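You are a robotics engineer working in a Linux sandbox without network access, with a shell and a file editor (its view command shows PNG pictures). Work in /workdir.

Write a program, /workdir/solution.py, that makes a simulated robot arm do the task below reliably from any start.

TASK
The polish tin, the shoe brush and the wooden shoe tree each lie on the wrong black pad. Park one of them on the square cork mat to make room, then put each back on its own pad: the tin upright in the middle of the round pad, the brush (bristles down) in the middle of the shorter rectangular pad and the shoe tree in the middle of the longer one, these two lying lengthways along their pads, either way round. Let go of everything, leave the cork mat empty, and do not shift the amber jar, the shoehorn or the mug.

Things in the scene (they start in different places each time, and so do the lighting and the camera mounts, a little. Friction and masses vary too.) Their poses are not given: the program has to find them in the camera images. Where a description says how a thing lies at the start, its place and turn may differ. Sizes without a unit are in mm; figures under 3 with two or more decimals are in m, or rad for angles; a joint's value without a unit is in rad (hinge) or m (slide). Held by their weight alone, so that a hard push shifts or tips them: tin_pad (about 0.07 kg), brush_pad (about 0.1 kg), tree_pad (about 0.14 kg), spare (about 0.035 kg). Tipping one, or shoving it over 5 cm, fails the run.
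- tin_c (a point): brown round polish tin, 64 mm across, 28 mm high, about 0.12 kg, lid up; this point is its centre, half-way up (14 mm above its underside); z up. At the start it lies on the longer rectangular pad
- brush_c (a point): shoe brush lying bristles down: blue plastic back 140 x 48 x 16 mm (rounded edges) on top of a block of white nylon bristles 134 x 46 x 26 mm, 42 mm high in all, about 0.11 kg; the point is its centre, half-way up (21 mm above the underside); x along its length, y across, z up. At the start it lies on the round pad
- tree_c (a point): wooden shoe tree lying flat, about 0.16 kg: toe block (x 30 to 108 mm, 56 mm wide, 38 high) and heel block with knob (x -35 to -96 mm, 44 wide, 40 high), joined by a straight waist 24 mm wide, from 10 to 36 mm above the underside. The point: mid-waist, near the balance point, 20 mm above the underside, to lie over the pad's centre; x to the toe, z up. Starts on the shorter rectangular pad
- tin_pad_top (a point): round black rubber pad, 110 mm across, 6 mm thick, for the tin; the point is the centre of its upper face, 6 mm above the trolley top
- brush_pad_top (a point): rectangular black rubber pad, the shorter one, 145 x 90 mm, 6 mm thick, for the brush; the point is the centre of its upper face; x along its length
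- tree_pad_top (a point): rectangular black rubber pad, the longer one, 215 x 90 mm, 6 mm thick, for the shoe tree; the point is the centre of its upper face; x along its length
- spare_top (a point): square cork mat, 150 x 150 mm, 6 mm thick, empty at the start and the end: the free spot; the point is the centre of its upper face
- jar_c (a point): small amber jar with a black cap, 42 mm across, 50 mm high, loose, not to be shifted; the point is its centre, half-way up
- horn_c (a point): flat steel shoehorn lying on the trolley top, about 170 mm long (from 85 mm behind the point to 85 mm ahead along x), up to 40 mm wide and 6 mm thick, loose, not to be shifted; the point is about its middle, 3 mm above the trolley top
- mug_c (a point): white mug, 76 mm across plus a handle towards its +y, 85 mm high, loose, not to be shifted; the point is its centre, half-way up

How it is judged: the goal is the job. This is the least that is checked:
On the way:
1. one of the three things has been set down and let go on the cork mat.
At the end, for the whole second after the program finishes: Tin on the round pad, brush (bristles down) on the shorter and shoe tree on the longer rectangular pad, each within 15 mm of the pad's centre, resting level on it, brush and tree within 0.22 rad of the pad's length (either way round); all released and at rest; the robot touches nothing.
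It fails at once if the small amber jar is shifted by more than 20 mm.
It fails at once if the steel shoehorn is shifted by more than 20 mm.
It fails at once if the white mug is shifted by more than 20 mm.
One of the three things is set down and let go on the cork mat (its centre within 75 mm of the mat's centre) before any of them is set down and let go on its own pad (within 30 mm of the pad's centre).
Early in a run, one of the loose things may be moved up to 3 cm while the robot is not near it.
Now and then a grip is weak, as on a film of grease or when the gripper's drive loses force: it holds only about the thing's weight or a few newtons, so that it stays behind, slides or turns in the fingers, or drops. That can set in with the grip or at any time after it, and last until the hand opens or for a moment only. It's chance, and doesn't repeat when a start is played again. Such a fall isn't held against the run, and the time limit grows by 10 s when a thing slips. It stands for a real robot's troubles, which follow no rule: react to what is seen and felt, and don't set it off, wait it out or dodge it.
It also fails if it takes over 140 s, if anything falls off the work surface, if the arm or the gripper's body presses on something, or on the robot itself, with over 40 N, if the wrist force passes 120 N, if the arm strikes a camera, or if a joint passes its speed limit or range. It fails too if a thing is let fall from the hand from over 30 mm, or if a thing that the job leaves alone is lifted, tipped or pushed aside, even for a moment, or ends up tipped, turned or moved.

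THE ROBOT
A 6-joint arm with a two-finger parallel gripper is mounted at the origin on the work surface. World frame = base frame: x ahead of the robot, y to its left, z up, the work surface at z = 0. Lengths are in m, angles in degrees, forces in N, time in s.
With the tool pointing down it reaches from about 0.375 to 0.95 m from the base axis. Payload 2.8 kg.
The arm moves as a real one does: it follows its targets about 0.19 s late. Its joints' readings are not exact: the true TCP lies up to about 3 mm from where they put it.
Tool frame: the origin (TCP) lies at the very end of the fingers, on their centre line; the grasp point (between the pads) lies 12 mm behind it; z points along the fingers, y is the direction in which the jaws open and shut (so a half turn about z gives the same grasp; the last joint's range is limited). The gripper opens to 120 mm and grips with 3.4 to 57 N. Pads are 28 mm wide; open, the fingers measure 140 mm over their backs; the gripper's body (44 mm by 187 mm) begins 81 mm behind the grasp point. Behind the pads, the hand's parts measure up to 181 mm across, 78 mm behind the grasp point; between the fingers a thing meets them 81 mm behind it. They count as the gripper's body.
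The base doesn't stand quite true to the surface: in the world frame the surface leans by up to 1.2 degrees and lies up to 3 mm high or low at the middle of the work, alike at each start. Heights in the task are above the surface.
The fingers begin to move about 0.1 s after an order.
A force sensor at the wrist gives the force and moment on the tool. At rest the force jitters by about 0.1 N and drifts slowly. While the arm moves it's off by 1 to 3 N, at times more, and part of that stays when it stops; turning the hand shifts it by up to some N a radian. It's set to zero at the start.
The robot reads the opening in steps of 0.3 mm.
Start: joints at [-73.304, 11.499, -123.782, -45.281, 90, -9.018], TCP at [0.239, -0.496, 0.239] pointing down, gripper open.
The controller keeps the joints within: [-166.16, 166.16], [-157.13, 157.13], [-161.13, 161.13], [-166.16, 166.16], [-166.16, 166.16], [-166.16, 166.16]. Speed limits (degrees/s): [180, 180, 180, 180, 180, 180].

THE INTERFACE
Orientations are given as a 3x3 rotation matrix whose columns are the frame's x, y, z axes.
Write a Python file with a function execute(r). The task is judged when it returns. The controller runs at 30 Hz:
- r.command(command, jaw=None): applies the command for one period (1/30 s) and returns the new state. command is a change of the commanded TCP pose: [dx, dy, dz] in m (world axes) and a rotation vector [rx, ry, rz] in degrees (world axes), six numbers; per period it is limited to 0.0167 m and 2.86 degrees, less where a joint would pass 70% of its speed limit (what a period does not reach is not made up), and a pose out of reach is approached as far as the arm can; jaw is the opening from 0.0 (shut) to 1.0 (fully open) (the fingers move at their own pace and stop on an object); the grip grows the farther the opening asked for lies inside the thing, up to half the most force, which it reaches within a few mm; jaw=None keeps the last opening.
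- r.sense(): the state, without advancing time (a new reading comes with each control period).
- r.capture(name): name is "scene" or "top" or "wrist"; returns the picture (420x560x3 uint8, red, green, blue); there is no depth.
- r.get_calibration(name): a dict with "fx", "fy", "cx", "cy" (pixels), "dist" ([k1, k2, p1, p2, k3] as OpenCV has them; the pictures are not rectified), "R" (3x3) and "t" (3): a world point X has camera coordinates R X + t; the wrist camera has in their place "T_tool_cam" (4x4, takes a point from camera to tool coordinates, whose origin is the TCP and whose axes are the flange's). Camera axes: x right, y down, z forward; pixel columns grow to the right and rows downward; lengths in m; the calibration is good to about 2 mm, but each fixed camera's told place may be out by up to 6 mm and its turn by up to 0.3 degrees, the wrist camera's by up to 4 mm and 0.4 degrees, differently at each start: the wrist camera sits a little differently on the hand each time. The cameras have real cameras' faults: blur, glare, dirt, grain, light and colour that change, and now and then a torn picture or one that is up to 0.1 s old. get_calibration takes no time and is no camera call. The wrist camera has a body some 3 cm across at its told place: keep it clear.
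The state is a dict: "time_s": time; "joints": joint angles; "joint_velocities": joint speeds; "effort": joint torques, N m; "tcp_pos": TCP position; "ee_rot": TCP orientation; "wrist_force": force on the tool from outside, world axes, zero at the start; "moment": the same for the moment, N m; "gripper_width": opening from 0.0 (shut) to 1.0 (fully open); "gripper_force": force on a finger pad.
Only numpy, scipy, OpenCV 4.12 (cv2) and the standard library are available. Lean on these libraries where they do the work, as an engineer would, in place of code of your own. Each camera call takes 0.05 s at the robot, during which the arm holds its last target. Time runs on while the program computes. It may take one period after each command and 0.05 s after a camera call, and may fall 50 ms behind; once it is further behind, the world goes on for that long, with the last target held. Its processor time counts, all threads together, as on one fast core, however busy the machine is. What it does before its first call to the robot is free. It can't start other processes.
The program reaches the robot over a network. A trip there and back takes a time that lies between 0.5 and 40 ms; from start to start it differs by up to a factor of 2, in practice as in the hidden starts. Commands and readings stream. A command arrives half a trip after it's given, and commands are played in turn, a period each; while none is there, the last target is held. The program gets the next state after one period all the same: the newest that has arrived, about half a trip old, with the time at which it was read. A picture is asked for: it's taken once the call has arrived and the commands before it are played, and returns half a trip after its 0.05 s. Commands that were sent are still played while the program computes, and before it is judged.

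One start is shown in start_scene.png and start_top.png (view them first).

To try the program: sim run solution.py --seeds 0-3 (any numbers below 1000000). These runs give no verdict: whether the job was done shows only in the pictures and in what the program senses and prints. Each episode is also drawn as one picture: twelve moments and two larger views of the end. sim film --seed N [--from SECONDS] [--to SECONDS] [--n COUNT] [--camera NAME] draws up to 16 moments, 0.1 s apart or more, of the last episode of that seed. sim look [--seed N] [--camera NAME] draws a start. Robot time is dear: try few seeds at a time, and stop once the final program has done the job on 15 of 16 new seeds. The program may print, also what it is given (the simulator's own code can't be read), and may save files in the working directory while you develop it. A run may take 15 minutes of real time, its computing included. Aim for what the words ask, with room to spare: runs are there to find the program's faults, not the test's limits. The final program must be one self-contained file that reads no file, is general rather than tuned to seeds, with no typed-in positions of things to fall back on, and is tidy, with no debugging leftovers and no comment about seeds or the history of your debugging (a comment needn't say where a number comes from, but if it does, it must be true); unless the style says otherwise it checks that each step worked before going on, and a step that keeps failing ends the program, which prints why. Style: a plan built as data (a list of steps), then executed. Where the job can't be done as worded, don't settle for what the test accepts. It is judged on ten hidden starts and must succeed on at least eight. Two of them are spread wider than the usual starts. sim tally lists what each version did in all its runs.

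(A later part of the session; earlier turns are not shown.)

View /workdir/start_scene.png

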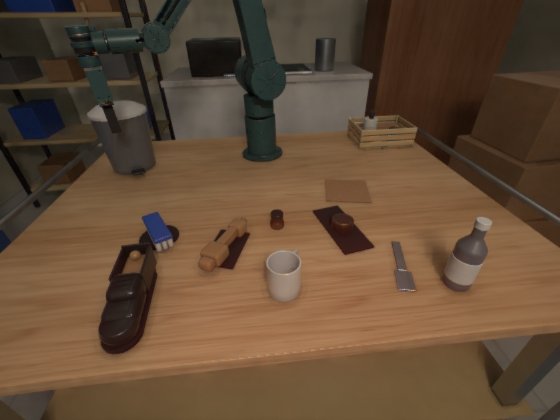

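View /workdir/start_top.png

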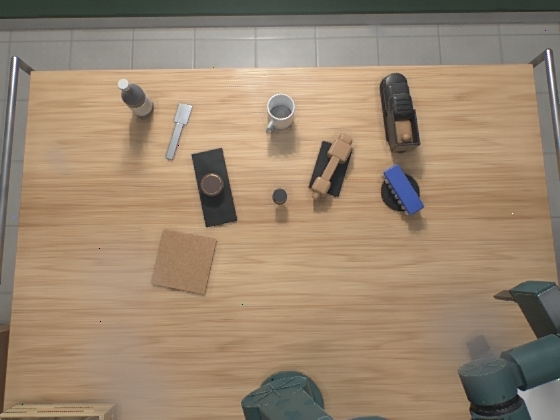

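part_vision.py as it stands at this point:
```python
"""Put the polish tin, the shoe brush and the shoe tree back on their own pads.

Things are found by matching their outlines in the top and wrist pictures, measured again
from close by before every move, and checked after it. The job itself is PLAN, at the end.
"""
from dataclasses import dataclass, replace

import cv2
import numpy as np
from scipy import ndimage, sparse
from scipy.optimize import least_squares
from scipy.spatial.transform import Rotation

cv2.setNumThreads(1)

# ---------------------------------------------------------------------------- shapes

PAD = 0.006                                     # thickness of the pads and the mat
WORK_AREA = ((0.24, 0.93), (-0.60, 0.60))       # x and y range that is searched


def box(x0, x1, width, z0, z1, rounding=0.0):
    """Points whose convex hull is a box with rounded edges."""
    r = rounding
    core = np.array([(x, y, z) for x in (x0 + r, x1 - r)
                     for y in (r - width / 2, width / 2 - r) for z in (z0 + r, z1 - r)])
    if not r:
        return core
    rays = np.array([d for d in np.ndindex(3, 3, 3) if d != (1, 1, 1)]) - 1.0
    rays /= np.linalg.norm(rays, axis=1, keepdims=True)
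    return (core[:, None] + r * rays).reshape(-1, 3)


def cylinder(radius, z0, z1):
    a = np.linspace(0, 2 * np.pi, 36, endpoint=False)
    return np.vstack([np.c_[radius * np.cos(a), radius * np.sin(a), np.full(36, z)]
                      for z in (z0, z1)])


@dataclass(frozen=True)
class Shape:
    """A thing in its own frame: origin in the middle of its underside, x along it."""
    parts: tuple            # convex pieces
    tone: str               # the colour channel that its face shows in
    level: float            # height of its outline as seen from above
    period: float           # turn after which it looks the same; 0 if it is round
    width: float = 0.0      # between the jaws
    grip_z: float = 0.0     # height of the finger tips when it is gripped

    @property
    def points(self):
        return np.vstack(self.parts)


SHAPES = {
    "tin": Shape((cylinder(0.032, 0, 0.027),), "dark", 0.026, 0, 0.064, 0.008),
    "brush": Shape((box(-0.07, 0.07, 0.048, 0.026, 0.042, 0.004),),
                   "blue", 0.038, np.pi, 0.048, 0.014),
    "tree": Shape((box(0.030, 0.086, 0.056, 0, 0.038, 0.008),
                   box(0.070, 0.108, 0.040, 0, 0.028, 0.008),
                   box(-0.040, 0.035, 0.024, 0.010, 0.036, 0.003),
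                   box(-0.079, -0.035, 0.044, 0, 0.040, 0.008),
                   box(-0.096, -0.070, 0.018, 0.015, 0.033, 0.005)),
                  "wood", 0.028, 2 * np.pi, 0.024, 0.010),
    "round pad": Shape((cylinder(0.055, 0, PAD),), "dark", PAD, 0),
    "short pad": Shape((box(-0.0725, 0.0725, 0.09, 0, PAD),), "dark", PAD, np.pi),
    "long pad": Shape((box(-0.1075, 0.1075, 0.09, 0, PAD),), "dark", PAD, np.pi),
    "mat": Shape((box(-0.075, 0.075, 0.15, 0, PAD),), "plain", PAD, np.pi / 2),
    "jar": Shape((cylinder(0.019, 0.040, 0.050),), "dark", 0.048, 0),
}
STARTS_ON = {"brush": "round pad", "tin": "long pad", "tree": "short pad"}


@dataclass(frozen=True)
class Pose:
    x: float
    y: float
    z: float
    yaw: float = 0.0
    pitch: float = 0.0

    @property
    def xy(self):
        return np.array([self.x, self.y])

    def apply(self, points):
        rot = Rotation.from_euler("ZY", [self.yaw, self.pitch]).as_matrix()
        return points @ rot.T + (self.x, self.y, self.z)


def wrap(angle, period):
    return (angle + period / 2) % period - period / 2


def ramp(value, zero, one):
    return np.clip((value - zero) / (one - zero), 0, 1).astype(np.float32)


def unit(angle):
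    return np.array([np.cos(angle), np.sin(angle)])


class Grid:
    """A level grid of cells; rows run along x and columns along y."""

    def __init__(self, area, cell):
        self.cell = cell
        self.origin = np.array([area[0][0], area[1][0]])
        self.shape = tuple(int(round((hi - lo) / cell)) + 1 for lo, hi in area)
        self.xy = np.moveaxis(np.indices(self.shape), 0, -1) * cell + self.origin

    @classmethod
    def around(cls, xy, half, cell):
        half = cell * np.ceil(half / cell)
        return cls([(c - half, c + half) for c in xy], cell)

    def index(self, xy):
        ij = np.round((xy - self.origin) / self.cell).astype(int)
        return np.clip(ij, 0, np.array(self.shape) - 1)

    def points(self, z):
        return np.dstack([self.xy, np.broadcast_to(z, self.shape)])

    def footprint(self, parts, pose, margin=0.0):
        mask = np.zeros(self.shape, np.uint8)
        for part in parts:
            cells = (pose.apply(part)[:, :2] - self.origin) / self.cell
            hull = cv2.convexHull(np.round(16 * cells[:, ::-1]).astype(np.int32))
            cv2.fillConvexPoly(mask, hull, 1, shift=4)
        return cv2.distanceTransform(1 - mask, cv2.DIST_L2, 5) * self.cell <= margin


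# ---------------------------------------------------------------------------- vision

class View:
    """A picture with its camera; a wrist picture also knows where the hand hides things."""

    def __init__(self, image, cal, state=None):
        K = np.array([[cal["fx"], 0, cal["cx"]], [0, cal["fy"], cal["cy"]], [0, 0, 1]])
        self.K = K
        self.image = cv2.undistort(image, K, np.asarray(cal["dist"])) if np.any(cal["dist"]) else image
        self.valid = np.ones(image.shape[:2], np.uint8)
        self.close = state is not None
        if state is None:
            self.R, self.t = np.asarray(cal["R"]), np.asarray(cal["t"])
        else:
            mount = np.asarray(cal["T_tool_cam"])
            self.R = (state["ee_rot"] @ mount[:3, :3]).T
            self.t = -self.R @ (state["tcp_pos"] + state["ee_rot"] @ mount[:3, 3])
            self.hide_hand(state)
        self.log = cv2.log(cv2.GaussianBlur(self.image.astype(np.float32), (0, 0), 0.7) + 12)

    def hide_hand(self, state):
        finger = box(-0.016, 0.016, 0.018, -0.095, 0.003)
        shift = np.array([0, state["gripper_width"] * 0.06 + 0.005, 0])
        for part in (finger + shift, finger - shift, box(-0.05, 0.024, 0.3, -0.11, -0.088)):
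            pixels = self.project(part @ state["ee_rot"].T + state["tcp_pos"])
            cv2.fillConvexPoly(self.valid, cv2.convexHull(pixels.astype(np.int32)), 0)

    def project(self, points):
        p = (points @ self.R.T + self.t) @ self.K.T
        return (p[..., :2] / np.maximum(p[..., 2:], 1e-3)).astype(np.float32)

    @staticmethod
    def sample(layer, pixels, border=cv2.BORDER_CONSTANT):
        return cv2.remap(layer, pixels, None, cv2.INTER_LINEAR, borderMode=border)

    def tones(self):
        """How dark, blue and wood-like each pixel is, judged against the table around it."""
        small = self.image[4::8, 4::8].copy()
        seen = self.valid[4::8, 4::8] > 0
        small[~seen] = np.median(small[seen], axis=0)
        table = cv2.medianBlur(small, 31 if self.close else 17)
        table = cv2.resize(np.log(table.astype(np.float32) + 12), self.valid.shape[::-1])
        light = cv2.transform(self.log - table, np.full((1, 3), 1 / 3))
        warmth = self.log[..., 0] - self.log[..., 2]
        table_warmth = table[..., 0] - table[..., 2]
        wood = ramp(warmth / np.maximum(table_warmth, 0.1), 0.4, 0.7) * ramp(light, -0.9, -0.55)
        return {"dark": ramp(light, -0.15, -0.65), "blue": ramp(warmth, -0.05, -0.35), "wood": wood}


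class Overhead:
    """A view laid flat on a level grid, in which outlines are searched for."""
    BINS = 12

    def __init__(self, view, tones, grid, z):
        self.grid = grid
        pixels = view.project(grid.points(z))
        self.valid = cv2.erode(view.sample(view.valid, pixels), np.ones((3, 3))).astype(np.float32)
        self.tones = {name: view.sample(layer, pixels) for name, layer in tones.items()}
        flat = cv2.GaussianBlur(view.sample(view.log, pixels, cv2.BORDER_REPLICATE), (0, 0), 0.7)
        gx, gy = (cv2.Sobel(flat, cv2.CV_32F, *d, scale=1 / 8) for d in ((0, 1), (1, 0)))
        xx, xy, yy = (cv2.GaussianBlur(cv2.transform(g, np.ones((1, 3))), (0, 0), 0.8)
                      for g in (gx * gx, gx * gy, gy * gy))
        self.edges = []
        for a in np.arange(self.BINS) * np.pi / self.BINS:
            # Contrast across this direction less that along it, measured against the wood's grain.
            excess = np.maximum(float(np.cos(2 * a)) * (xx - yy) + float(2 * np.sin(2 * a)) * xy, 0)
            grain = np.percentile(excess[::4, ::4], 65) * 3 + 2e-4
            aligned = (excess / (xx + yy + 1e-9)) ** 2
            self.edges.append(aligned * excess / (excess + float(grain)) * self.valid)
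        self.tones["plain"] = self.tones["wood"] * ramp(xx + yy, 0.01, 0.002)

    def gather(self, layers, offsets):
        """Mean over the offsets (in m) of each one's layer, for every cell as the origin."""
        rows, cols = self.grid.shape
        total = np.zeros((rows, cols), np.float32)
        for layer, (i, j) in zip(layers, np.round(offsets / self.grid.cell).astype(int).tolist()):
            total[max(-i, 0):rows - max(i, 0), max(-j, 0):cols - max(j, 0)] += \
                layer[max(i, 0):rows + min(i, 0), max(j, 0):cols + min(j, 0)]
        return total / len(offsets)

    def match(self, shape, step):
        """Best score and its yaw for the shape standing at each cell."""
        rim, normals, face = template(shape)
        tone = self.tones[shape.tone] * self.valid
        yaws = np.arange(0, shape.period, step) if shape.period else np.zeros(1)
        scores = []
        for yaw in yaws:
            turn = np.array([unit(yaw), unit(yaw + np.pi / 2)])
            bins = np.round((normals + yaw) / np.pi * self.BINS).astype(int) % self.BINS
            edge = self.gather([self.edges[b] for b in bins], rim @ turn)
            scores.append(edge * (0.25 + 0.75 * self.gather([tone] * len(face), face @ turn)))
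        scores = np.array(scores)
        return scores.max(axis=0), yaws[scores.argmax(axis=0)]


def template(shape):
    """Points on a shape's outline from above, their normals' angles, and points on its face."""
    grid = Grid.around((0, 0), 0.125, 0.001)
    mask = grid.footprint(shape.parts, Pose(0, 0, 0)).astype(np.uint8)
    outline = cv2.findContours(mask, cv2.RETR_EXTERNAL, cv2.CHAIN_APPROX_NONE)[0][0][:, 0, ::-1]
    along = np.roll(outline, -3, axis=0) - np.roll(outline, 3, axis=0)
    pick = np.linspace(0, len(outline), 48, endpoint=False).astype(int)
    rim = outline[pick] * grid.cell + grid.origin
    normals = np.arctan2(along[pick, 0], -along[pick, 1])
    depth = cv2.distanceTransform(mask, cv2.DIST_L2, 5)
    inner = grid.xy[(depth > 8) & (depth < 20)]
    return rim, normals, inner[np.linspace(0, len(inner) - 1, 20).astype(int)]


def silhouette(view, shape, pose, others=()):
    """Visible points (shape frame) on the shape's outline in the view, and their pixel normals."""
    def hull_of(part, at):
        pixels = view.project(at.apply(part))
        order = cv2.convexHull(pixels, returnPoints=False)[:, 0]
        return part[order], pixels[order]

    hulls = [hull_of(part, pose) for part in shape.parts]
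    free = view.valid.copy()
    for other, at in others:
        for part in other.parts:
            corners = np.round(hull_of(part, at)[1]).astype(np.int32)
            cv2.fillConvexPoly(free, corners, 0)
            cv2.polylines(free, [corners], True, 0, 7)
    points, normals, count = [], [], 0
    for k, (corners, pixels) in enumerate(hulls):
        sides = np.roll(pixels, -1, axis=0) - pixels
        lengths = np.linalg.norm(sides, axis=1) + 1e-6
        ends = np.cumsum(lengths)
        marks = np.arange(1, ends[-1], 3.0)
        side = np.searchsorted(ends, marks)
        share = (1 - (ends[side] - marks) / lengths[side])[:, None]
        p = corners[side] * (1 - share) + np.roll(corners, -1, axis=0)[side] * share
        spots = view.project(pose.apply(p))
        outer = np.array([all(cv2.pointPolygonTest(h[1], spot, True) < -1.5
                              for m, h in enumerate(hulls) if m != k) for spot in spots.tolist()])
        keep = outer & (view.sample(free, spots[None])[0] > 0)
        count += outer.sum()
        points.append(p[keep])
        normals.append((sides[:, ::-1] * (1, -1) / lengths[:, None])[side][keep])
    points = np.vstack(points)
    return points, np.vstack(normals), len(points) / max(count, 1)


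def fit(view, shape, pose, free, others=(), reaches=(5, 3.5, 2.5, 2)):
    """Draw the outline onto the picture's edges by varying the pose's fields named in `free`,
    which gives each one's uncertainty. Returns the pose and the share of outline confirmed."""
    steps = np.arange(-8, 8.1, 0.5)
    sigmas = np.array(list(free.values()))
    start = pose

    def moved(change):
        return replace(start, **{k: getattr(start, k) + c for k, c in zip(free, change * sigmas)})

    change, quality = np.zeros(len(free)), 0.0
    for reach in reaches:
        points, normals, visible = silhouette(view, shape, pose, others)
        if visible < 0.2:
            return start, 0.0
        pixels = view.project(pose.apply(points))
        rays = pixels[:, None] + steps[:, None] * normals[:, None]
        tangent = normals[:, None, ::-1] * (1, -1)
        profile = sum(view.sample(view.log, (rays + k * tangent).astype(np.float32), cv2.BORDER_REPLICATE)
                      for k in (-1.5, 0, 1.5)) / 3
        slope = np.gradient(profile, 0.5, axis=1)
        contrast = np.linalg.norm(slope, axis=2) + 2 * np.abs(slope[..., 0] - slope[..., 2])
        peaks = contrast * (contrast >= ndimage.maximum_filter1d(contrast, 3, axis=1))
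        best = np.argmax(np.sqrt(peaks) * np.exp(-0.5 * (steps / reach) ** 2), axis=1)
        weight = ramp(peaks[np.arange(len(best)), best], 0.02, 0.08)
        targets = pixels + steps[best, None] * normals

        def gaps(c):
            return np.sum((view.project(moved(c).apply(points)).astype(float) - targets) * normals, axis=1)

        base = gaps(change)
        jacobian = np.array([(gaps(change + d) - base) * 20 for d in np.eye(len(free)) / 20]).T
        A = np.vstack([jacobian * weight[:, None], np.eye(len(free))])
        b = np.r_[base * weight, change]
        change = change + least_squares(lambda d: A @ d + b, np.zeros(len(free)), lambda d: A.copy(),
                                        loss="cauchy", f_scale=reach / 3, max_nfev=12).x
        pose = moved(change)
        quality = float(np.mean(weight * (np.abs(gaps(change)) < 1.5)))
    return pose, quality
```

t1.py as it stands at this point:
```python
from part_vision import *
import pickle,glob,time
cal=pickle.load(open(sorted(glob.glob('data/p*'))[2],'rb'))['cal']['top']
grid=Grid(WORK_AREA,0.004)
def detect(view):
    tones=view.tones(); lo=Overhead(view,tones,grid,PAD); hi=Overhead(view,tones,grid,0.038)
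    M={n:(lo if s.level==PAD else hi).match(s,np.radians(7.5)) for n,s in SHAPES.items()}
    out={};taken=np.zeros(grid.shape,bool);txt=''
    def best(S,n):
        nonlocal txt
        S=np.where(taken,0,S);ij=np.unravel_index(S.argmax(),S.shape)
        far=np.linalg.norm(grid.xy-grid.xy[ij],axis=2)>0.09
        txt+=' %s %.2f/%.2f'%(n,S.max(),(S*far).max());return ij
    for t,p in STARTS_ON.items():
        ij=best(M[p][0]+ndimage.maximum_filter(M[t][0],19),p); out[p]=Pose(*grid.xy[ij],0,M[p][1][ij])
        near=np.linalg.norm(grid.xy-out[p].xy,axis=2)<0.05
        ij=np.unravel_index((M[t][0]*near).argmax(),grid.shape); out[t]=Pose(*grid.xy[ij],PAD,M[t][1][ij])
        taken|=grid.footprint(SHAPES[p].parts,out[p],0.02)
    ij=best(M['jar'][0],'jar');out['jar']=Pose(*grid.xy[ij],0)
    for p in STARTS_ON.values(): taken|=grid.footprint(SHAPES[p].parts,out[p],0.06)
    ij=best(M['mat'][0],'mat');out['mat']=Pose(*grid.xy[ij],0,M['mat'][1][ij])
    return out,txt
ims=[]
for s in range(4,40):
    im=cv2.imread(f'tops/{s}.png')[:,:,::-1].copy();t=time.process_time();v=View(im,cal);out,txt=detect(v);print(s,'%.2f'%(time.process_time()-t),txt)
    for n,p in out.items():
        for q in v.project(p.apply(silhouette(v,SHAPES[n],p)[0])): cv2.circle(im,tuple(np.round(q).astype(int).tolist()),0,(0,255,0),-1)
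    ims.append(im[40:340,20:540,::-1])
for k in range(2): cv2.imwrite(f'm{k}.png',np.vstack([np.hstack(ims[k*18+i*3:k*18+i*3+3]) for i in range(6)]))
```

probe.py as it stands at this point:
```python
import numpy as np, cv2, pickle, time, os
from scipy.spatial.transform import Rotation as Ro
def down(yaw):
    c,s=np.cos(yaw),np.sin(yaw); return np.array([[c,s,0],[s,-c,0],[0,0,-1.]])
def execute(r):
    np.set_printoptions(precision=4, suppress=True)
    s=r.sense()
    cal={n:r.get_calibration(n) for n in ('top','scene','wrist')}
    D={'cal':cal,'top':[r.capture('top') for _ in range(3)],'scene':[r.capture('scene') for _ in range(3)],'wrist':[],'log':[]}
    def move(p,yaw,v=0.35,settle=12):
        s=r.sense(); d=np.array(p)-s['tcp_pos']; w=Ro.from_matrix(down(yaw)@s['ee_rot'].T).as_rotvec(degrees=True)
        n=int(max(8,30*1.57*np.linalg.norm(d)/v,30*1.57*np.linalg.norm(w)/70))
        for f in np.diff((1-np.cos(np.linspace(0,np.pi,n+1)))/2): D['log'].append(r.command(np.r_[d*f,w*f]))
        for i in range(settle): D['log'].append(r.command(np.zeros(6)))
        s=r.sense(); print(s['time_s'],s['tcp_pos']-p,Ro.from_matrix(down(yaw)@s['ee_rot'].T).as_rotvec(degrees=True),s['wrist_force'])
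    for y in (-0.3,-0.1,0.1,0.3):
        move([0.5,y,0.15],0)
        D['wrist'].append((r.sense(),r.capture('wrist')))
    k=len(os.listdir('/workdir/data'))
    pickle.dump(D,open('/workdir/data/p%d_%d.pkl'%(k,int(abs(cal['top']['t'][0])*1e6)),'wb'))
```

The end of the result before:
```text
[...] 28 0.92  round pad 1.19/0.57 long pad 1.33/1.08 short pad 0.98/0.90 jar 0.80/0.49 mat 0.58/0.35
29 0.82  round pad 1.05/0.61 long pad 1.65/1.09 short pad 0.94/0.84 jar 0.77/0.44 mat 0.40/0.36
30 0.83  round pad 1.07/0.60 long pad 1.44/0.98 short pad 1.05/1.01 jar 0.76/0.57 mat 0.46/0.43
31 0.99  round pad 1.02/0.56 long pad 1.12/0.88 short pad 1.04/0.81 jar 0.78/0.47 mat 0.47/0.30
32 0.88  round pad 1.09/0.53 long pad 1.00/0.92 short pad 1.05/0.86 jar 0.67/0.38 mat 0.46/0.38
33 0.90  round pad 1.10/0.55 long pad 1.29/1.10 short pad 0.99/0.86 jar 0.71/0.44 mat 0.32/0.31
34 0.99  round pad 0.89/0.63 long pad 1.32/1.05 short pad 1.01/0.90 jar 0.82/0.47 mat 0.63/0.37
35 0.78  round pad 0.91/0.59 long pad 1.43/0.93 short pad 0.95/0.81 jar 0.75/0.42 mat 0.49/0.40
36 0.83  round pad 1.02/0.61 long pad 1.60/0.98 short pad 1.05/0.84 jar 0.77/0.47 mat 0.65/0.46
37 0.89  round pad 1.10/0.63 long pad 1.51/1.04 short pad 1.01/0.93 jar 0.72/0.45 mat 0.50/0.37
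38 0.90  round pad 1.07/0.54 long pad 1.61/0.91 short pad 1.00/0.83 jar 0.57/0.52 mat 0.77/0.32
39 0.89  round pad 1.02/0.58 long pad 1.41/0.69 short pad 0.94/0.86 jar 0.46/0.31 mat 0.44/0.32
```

```bash
cd /workdir; python3 - <<'E'
s=open('part_vision.py').read()
s=s.replace('''            edge = self.gather([self.edges[b] for b in bins], rim @ turn)
            scores.append(edge * (0.25 + 0.75 * self.gather([tone] * len(face), face @ turn)))
''','''            # A geometric mean over four stretches of the outline, so that each of them counts.
            edge = 1
            for arc in np.split(np.arange(len(rim)), 4):
                edge = edge * (0.02 + self.gather([self.edges[b] for b in bins[arc]], rim[arc] @ turn))
            colour = self.gather([tone] * len(face), face @ turn)
            scores.append(np.sqrt(np.sqrt(edge)) * (0.1 + 0.9 * colour))
''')
open('part_vision.py','w').write(s)
s=open('t1.py').read()
s=s.replace("M[p][0]+ndimage.maximum_filter(M[t][0],19)","np.sqrt(M[p][0]*ndimage.maximum_filter(M[t][0],15))")
open('t1.py','w').write(s)
E
python3 t1.py
```

View /workdir/m1.png

```text
4 1.07  round pad 0.42/0.14 long pad 0.65/0.45 short pad 0.47/0.36 jar 0.78/0.48 mat 0.66/0.31
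5 0.97  round pad 0.51/0.23 long pad 0.76/0.47 short pad 0.49/0.42 jar 0.80/0.50 mat 0.54/0.34
6 0.96  round pad 0.51/0.15 long pad 0.73/0.41 short pad 0.46/0.35 jar 0.76/0.31 mat 0.62/0.28
7 0.76  round pad 0.48/0.15 long pad 0.67/0.49 short pad 0.48/0.38 jar 0.83/0.40 mat 0.51/0.31
8 0.85  round pad 0.51/0.15 long pad 0.80/0.46 short pad 0.47/0.34 jar 0.82/0.33 mat 0.59/0.34
9 0.98  round pad 0.47/0.18 long pad 0.74/0.44 short pad 0.46/0.35 jar 0.67/0.37 mat 0.49/0.25
10 1.07  round pad 0.50/0.15 long pad 0.64/0.49 short pad 0.51/0.37 jar 0.81/0.35 mat 0.49/0.24
11 1.20  round pad 0.42/0.11 long pad 0.43/0.27 short pad 0.23/0.20 jar 0.67/0.36 mat 0.32/0.26
12 1.01  round pad 0.51/0.14 long pad 0.69/0.45 short pad 0.46/0.41 jar 0.77/0.61 mat 0.49/0.26
13 1.05  round pad 0.38/0.16 long pad 0.68/0.41 short pad 0.40/0.35 jar 0.71/0.44 mat 0.55/0.24
14 0.98  round pad 0.51/0.15 long pad 0.48/0.45 short pad 0.45/0.41 jar 0.74/0.47 mat 0.43/0.29
15 0.90  round pad 0.53/0.15 long pad 0.62/0.41 short pad 0.50/0.36 jar 0.59/0.40 mat 0.51/0.26
16 0.90  round pad 0.45/0.16 long pad 0.58/0.47 short pad 0.42/0.35 jar 0.73/0.39 mat 0.61/0.32
17 0.76  round pad 0.35/0.17 long pad 0.59/0.50 short pad 0.50/0.38 jar 0.80/0.36 mat 0.59/0.25
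18 0.98  round pad 0.43/0.15 long pad 0.67/0.46 short pad 0.49/0.37 jar 0.73/0.54 mat 0.63/0.31
19 0.81  round pad 0.45/0.15 long pad 0.72/0.51 short pad 0.47/0.40 jar 0.75/0.45 mat 0.58/0.32
20 0.89  round pad 0.37/0.19 long pad 0.46/0.39 short pad 0.44/0.30 jar 0.63/0.38 mat 0.48/0.27
21 0.96  round pad 0.32/0.14 long pad 0.74/0.46 short pad 0.49/0.38 jar 0.77/0.32 mat 0.42/0.23
22 0.85  round pad 0.52/0.16 long pad 0.79/0.51 short pad 0.51/0.37 jar 0.72/0.46 mat 0.39/0.33
23 0.86  round pad 0.47/0.16 long pad 0.83/0.51 short pad 0.48/0.43 jar 0.77/0.36 mat 0.53/0.25
24 1.05  round pad 0.43/0.15 long pad 0.82/0.48 short pad 0.46/0.35 jar 0.79/0.34 mat 0.47/0.26
25 0.91  round pad 0.56/0.15 long pad 0.73/0.42 short pad 0.46/0.37 jar 0.79/0.53 mat 0.66/0.26
26 0.98  round pad 0.52/0.25 long pad 0.74/0.45 short pad 0.49/0.38 jar 0.81/0.50 mat 0.46/0.25
27 0.97  round pad 0.50/0.15 long pad 0.80/0.54 short pad 0.44/0.38 jar 0.84/0.39 mat 0.43/0.26
28 1.00  round pad 0.58/0.15 long pad 0.63/0.53 short pad 0.47/0.37 jar 0.82/0.37 mat 0.59/0.33
29 0.86  round pad 0.50/0.15 long pad 0.83/0.54 short pad 0.42/0.36 jar 0.78/0.38 mat 0.41/0.33
30 0.87  round pad 0.51/0.16 long pad 0.68/0.46 short pad 0.48/0.45 jar 0.77/0.47 mat 0.44/0.43
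31 0.93  round pad 0.49/0.14 long pad 0.46/0.40 short pad 0.48/0.36 jar 0.80/0.41 mat 0.47/0.27
32 0.90  round pad 0.51/0.13 long pad 0.43/0.34 short pad 0.49/0.35 jar 0.68/0.29 mat 0.45/0.38
33 0.95  round pad 0.52/0.14 long pad 0.58/0.54 short pad 0.48/0.37 jar 0.72/0.36 mat 0.27/0.26
34 0.97  round pad 0.41/0.14 long pad 0.65/0.51 short pad 0.48/0.38 jar 0.84/0.37 mat 0.64/0.30
35 0.87  round pad 0.39/0.15 long pad 0.70/0.44 short pad 0.45/0.33 jar 0.76/0.38 mat 0.47/0.28
36 0.89  round pad 0.47/0.15 long pad 0.80/0.46 short pad 0.50/0.38 jar 0.79/0.39 mat 0.67/0.47
37 0.97  round pad 0.53/0.15 long pad 0.74/0.50 short pad 0.49/0.36 jar 0.73/0.44 mat 0.50/0.31
38 0.78  round pad 0.53/0.14 long pad 0.80/0.43 short pad 0.46/0.35 jar 0.55/0.50 mat 0.78/0.27
39 0.84  round pad 0.48/0.16 long pad 0.69/0.31 short pad 0.44/0.34 jar 0.32/0.30 mat 0.41/0.30
```

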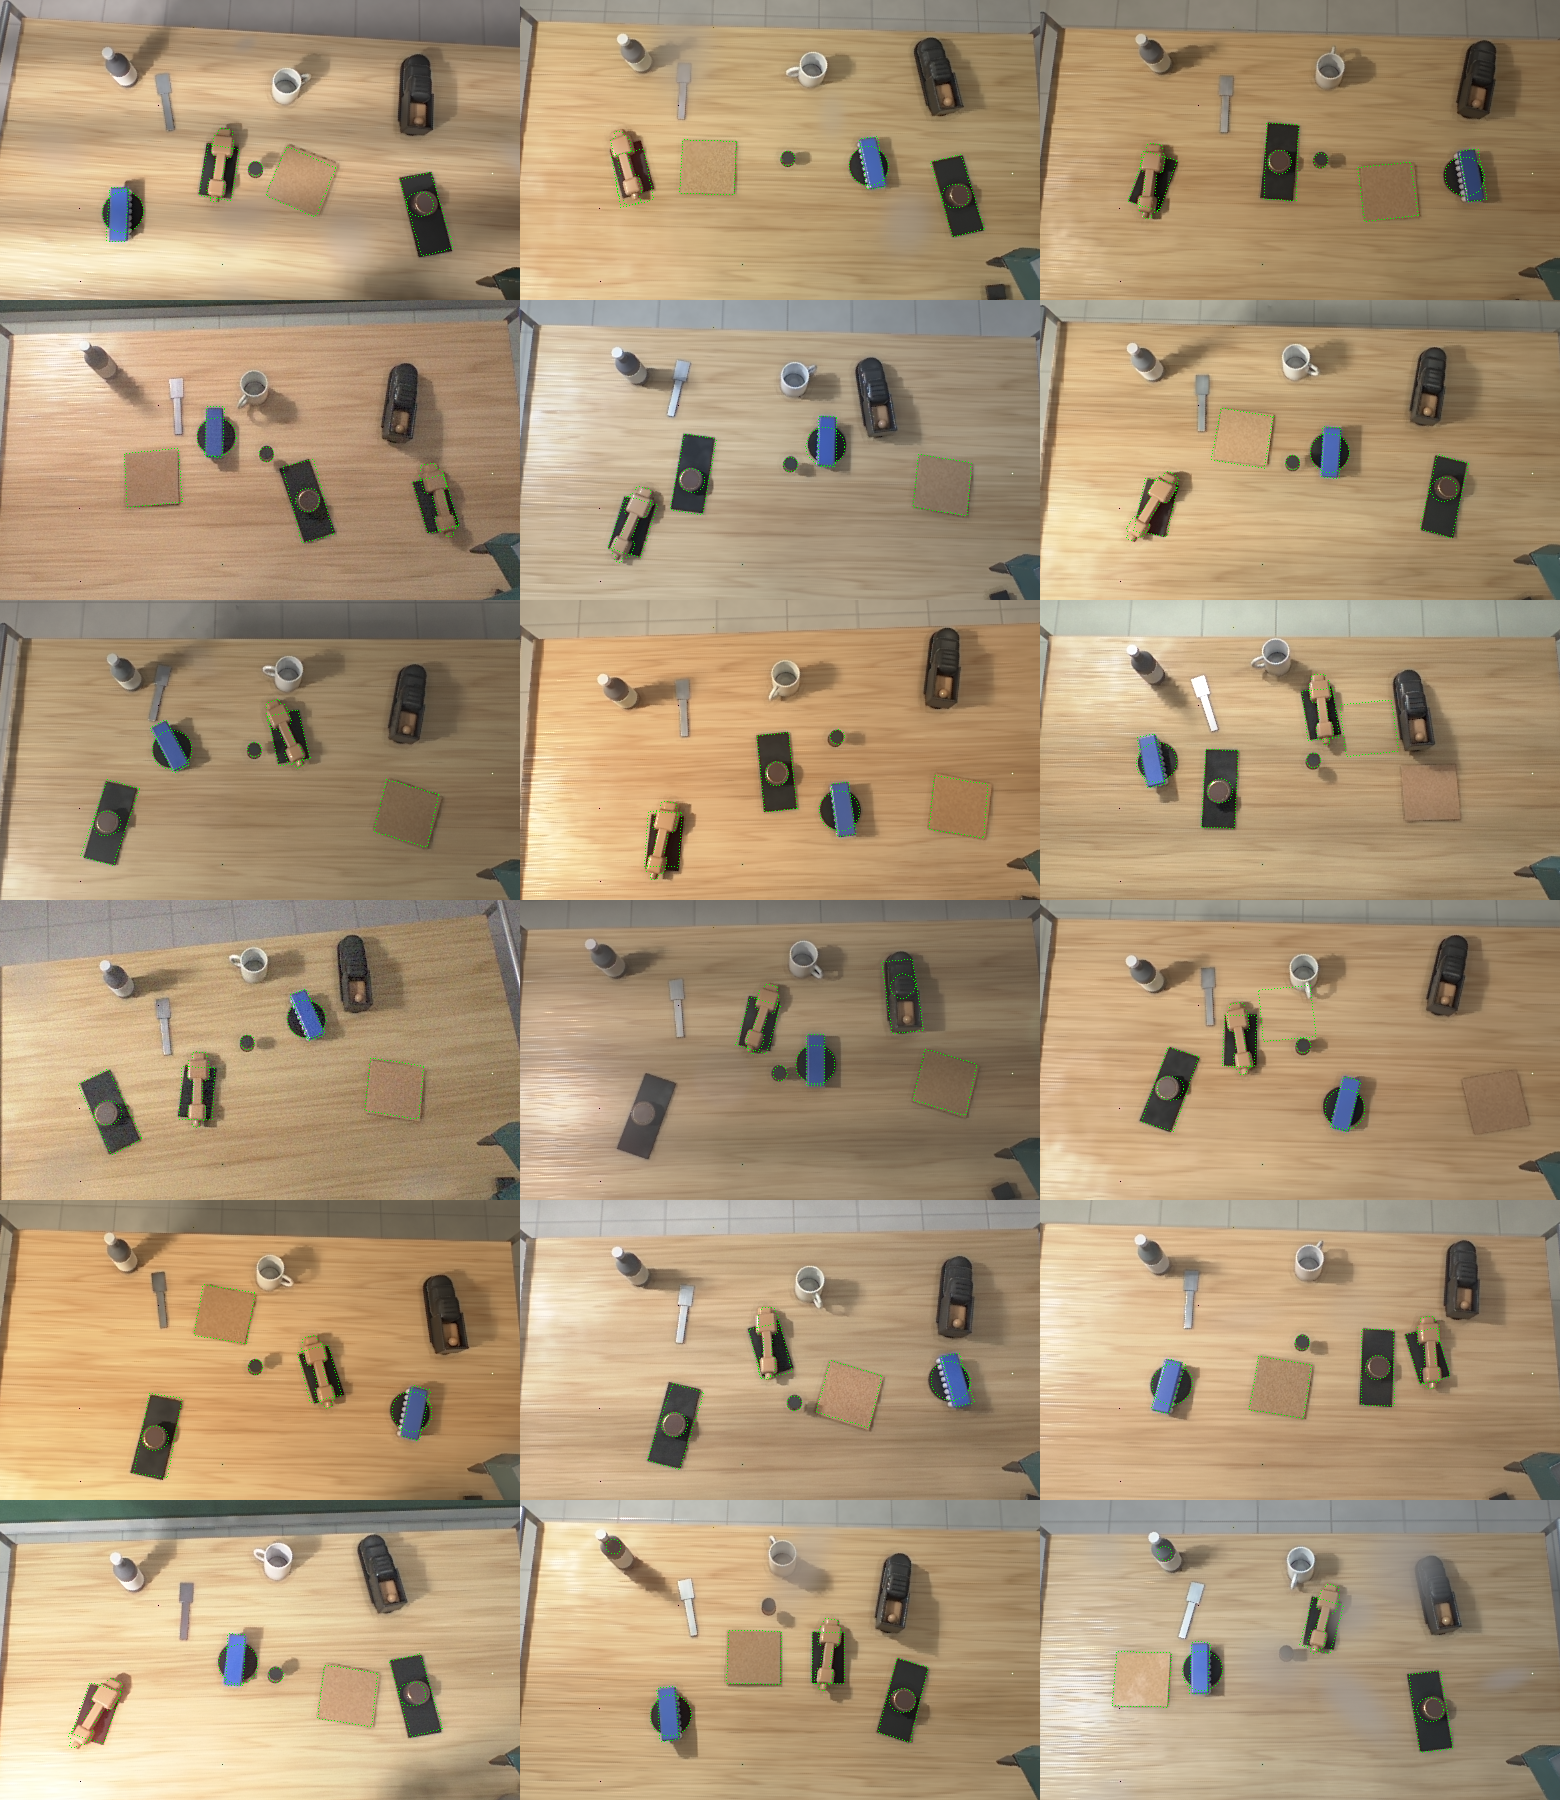

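```bash
cd /workdir; mkdir -p data0; mv data/* data0; sed -i 's/for y in (-0.3,-0.1,0.1,0.3)/r.command(np.zeros(6),0.0)\n    for y in (-0.3,0,0.3)/; s/\[0.5,y,0.15\]/[0.60,y,0.28]/; s/s=r.sense(); print(s\[.time_s.*/pass/' probe.py; sim run probe.py --seeds 11,14,22,29,30,32,33,38,39 | grep -v drawn; ls data
```

```text
seed 11: ran (7.86 s)
  peaks (forces smoothed over 0.04 s; joint_speed as a share of its limit): {'wrist_N': 1.38, 'joint_speed': 0.19}
seed 14: ran (7.78 s)
  peaks (forces smoothed over 0.04 s; joint_speed as a share of its limit): {'wrist_N': 1.38, 'joint_speed': 0.19}
seed 22: ran (7.86 s)
  peaks (forces smoothed over 0.04 s; joint_speed as a share of its limit): {'wrist_N': 1.37, 'joint_speed': 0.19}
seed 29: ran (7.86 s)
  peaks (forces smoothed over 0.04 s; joint_speed as a share of its limit): {'wrist_N': 1.38, 'joint_speed': 0.19}
seed 30: ran (7.78 s)
  peaks (forces smoothed over 0.04 s; joint_speed as a share of its limit): {'wrist_N': 1.38, 'joint_speed': 0.19}
seed 32: ran (7.86 s)
  peaks (forces smoothed over 0.04 s; joint_speed as a share of its limit): {'wrist_N': 1.38, 'joint_speed': 0.19}
seed 33: ran (7.77 s)
  peaks (forces smoothed over 0.04 s; joint_speed as a share of its limit): {'wrist_N': 1.37, 'joint_speed': 0.19}
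seed 38: ran (7.86 s)
  peaks (forces smoothed over 0.04 s; joint_speed as a share of its limit): {'wrist_N': 1.38, 'joint_speed': 0.19}
seed 39: ran (7.86 s)
  peaks (forces smoothed over 0.04 s; joint_speed as a share of its limit): {'wrist_N': 1.38, 'joint_speed': 0.19}
9 run
p0_29891.pkl
p1_13361.pkl
p2_41935.pkl
p3_4612.pkl
p4_3251.pkl
p5_29499.pkl
p6_12480.pkl
p7_21018.pkl
p8_6640.pkl
```

```bash
cd /workdir; python3 - <<'E'
s=open('part_vision.py').read()
s=s.replace("from dataclasses import dataclass, replace\n","from dataclasses import dataclass, replace\nfrom functools import cache, cached_property\n")
s=s.replace("@dataclass(frozen=True)\nclass Shape","@dataclass(frozen=True, eq=False)\nclass Shape")
s=s.replace("def template(shape)","@cache\ndef template(shape)")
s=s.replace("    def tones(self):","    @cached_property\n    def tones(self):")
s=s.replace("def __init__(self, view, tones, grid, z):","def __init__(self, view, grid, z):").replace("in tones.items()","in view.tones.items()")
s+='''

def find_all(views):
    """Rough poses of the pads, the things on them, the mat and the jar, from several views."""
    grid = Grid(WORK_AREA, 0.005)
    total = {name: 0 for name in SHAPES}
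    weights = {name: 1e-3 for name in SHAPES}
    best = {name: (np.zeros(grid.shape), np.zeros(grid.shape)) for name in SHAPES}
    for view in views:
        low, high = Overhead(view, grid, PAD), Overhead(view, grid, 0.04)
        for name, shape in SHAPES.items():
            flat = low if shape.level == PAD else high
            score, yaw = flat.match(shape, np.radians(10))
            weight = ndimage.uniform_filter(flat.valid, int(np.ptp(shape.points[:, 0]) / grid.cell)) ** 6
            total[name] = total[name] + weight * ndimage.maximum_filter(score, 5)
            weights[name] = weights[name] + weight
            best[name] = np.where(score > best[name][0], (score, yaw), best[name])
    fused = {name: total[name] / weights[name] for name in SHAPES}

    poses = {}

    def choose(name, score, z):
        centre = grid.xy[np.unravel_index(score.argmax(), grid.shape)]
        near = np.linalg.norm(grid.xy - centre, axis=2) < 0.02
        cell = np.unravel_index((best[name][0] * near).argmax(), grid.shape)
        poses[name] = Pose(*grid.xy[cell], z, best[name][1][cell])
        DBG.append('%s %.2f/%.2f'%(name,score.max(),(score*(np.linalg.norm(grid.xy - centre, axis=2)>.09)).max()))

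    def clear_of_others(margin):
        return ~np.any([grid.footprint(SHAPES[n].parts, p, margin) for n, p in poses.items()]
                       + [np.zeros(grid.shape)], axis=0)

    for thing, pad in STARTS_ON.items():
        choose(pad, np.sqrt(fused[pad] * ndimage.maximum_filter(fused[thing], 11)) * clear_of_others(0.03), 0)
        choose(thing, fused[thing] * (np.linalg.norm(grid.xy - poses[pad].xy, axis=2) < 0.06), PAD)
    choose("jar", fused["jar"] * clear_of_others(0.01), 0)
    choose("mat", fused["mat"] * clear_of_others(0.065), 0)
    return poses


def carve(views, grid):
    """Upper bound on the height of what stands on each cell: space is free where a view sees table through it."""
    heights = np.zeros(grid.shape)
    tables = [cv2.erode(((v.tones["wood"] > 0.5) & (v.valid > 0)).astype(np.uint8), np.ones((3, 3))) for v in views]
    for z in np.arange(0.01, 0.2, 0.01):
        points = grid.points(z)
        free = sum(v.sample(table, v.project(points)) for v, table in zip(views, tables))
        heights[free == 0] = z
    return heights
DBG=[]
'''
open('part_vision.py','w').write(s)
E
cat > t2.py <<'E'
from part_vision import *
import pickle,glob,time
ims=[]
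for f in sorted(glob.glob('data/p*')):
    D=pickle.load(open(f,'rb'));c=D['cal'];t=time.process_time()
    vs=[View(np.median(D['top'],axis=0).astype(np.uint8),c['top'])]+[View(im,c['wrist'],s) for s,im in D['wrist']]
    out=find_all(vs);t1=time.process_time()-t
    g=Grid(WORK_AREA,0.01);H=carve(vs+[View(D['scene'][0],c['scene'])],g)
    print('%.2f %.2f'%(t1,time.process_time()-t),*DBG);DBG.clear()
    row=[]
    for v in (vs[0],vs[2]):
        im=v.image.copy()
        for n,p in out.items():
            for q in v.project(p.apply(silhouette(v,SHAPES[n],p)[0])).reshape(-1,2): cv2.circle(im,tuple(np.round(q).astype(int).tolist()),0,(0,255,0),-1)
        row.append(im[20:330,:,::-1])
    row.append(cv2.resize(cv2.applyColorMap((H[::-1,::-1]*1275).astype(np.uint8),cv2.COLORMAP_JET),(540,310),interpolation=0))
    ims.append(np.hstack(row))
cv2.imwrite('m0.png',np.vstack(ims[:5]));cv2.imwrite('m1.png',np.vstack(ims[5:]))
E
sed -i 's/        keep = outer & (view.sample(free, spots\[None\])\[0\] > 0)/        keep = outer \& (view.sample(free, spots[None])[0] > 0)/' part_vision.py; python3 t2.py
```

View /workdir/m0.png

```text
2.61 2.71 round pad 0.42/0.14 brush 0.72/0.00 long pad 0.65/0.28 tin 0.51/0.00 short pad 0.34/0.26 tree 0.31/0.26 jar 0.52/0.35 mat 0.57/0.26
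2.30 2.40 round pad 0.44/0.15 brush 0.57/0.00 long pad 0.69/0.45 tin 0.57/0.00 short pad 0.41/0.40 tree 0.45/0.00 jar 0.50/0.35 mat 0.47/0.24
2.32 2.42 round pad 0.43/0.19 brush 0.59/0.00 long pad 0.58/0.49 tin 0.48/0.00 short pad 0.42/0.39 tree 0.49/0.00 jar 0.54/0.37 mat 0.47/0.25
2.29 2.39 round pad 0.44/0.14 brush 0.67/0.00 long pad 0.58/0.37 tin 0.43/0.00 short pad 0.46/0.39 tree 0.50/0.27 jar 0.52/0.48 mat 0.40/0.22
2.21 2.29 round pad 0.51/0.17 brush 0.69/0.00 long pad 0.65/0.40 tin 0.48/0.00 short pad 0.39/0.39 tree 0.40/0.25 jar 0.51/0.49 mat 0.41/0.34
2.05 2.16 round pad 0.44/0.15 brush 0.69/0.00 long pad 0.46/0.41 tin 0.39/0.24 short pad 0.40/0.37 tree 0.46/0.00 jar 0.47/0.31 mat 0.46/0.36
2.21 2.32 round pad 0.46/0.14 brush 0.69/0.00 long pad 0.48/0.47 tin 0.40/0.00 short pad 0.42/0.39 tree 0.49/0.00 jar 0.53/0.35 mat 0.47/0.22
2.09 2.16 round pad 0.48/0.13 brush 0.57/0.00 long pad 0.70/0.39 tin 0.62/0.00 short pad 0.37/0.33 tree 0.45/0.00 jar 0.59/0.52 mat 0.58/0.23
2.13 2.22 round pad 0.46/0.17 brush 0.67/0.00 long pad 0.64/0.34 tin 0.57/0.00 short pad 0.42/0.38 tree 0.44/0.28 jar 0.36/0.31 mat 0.33/0.23
```

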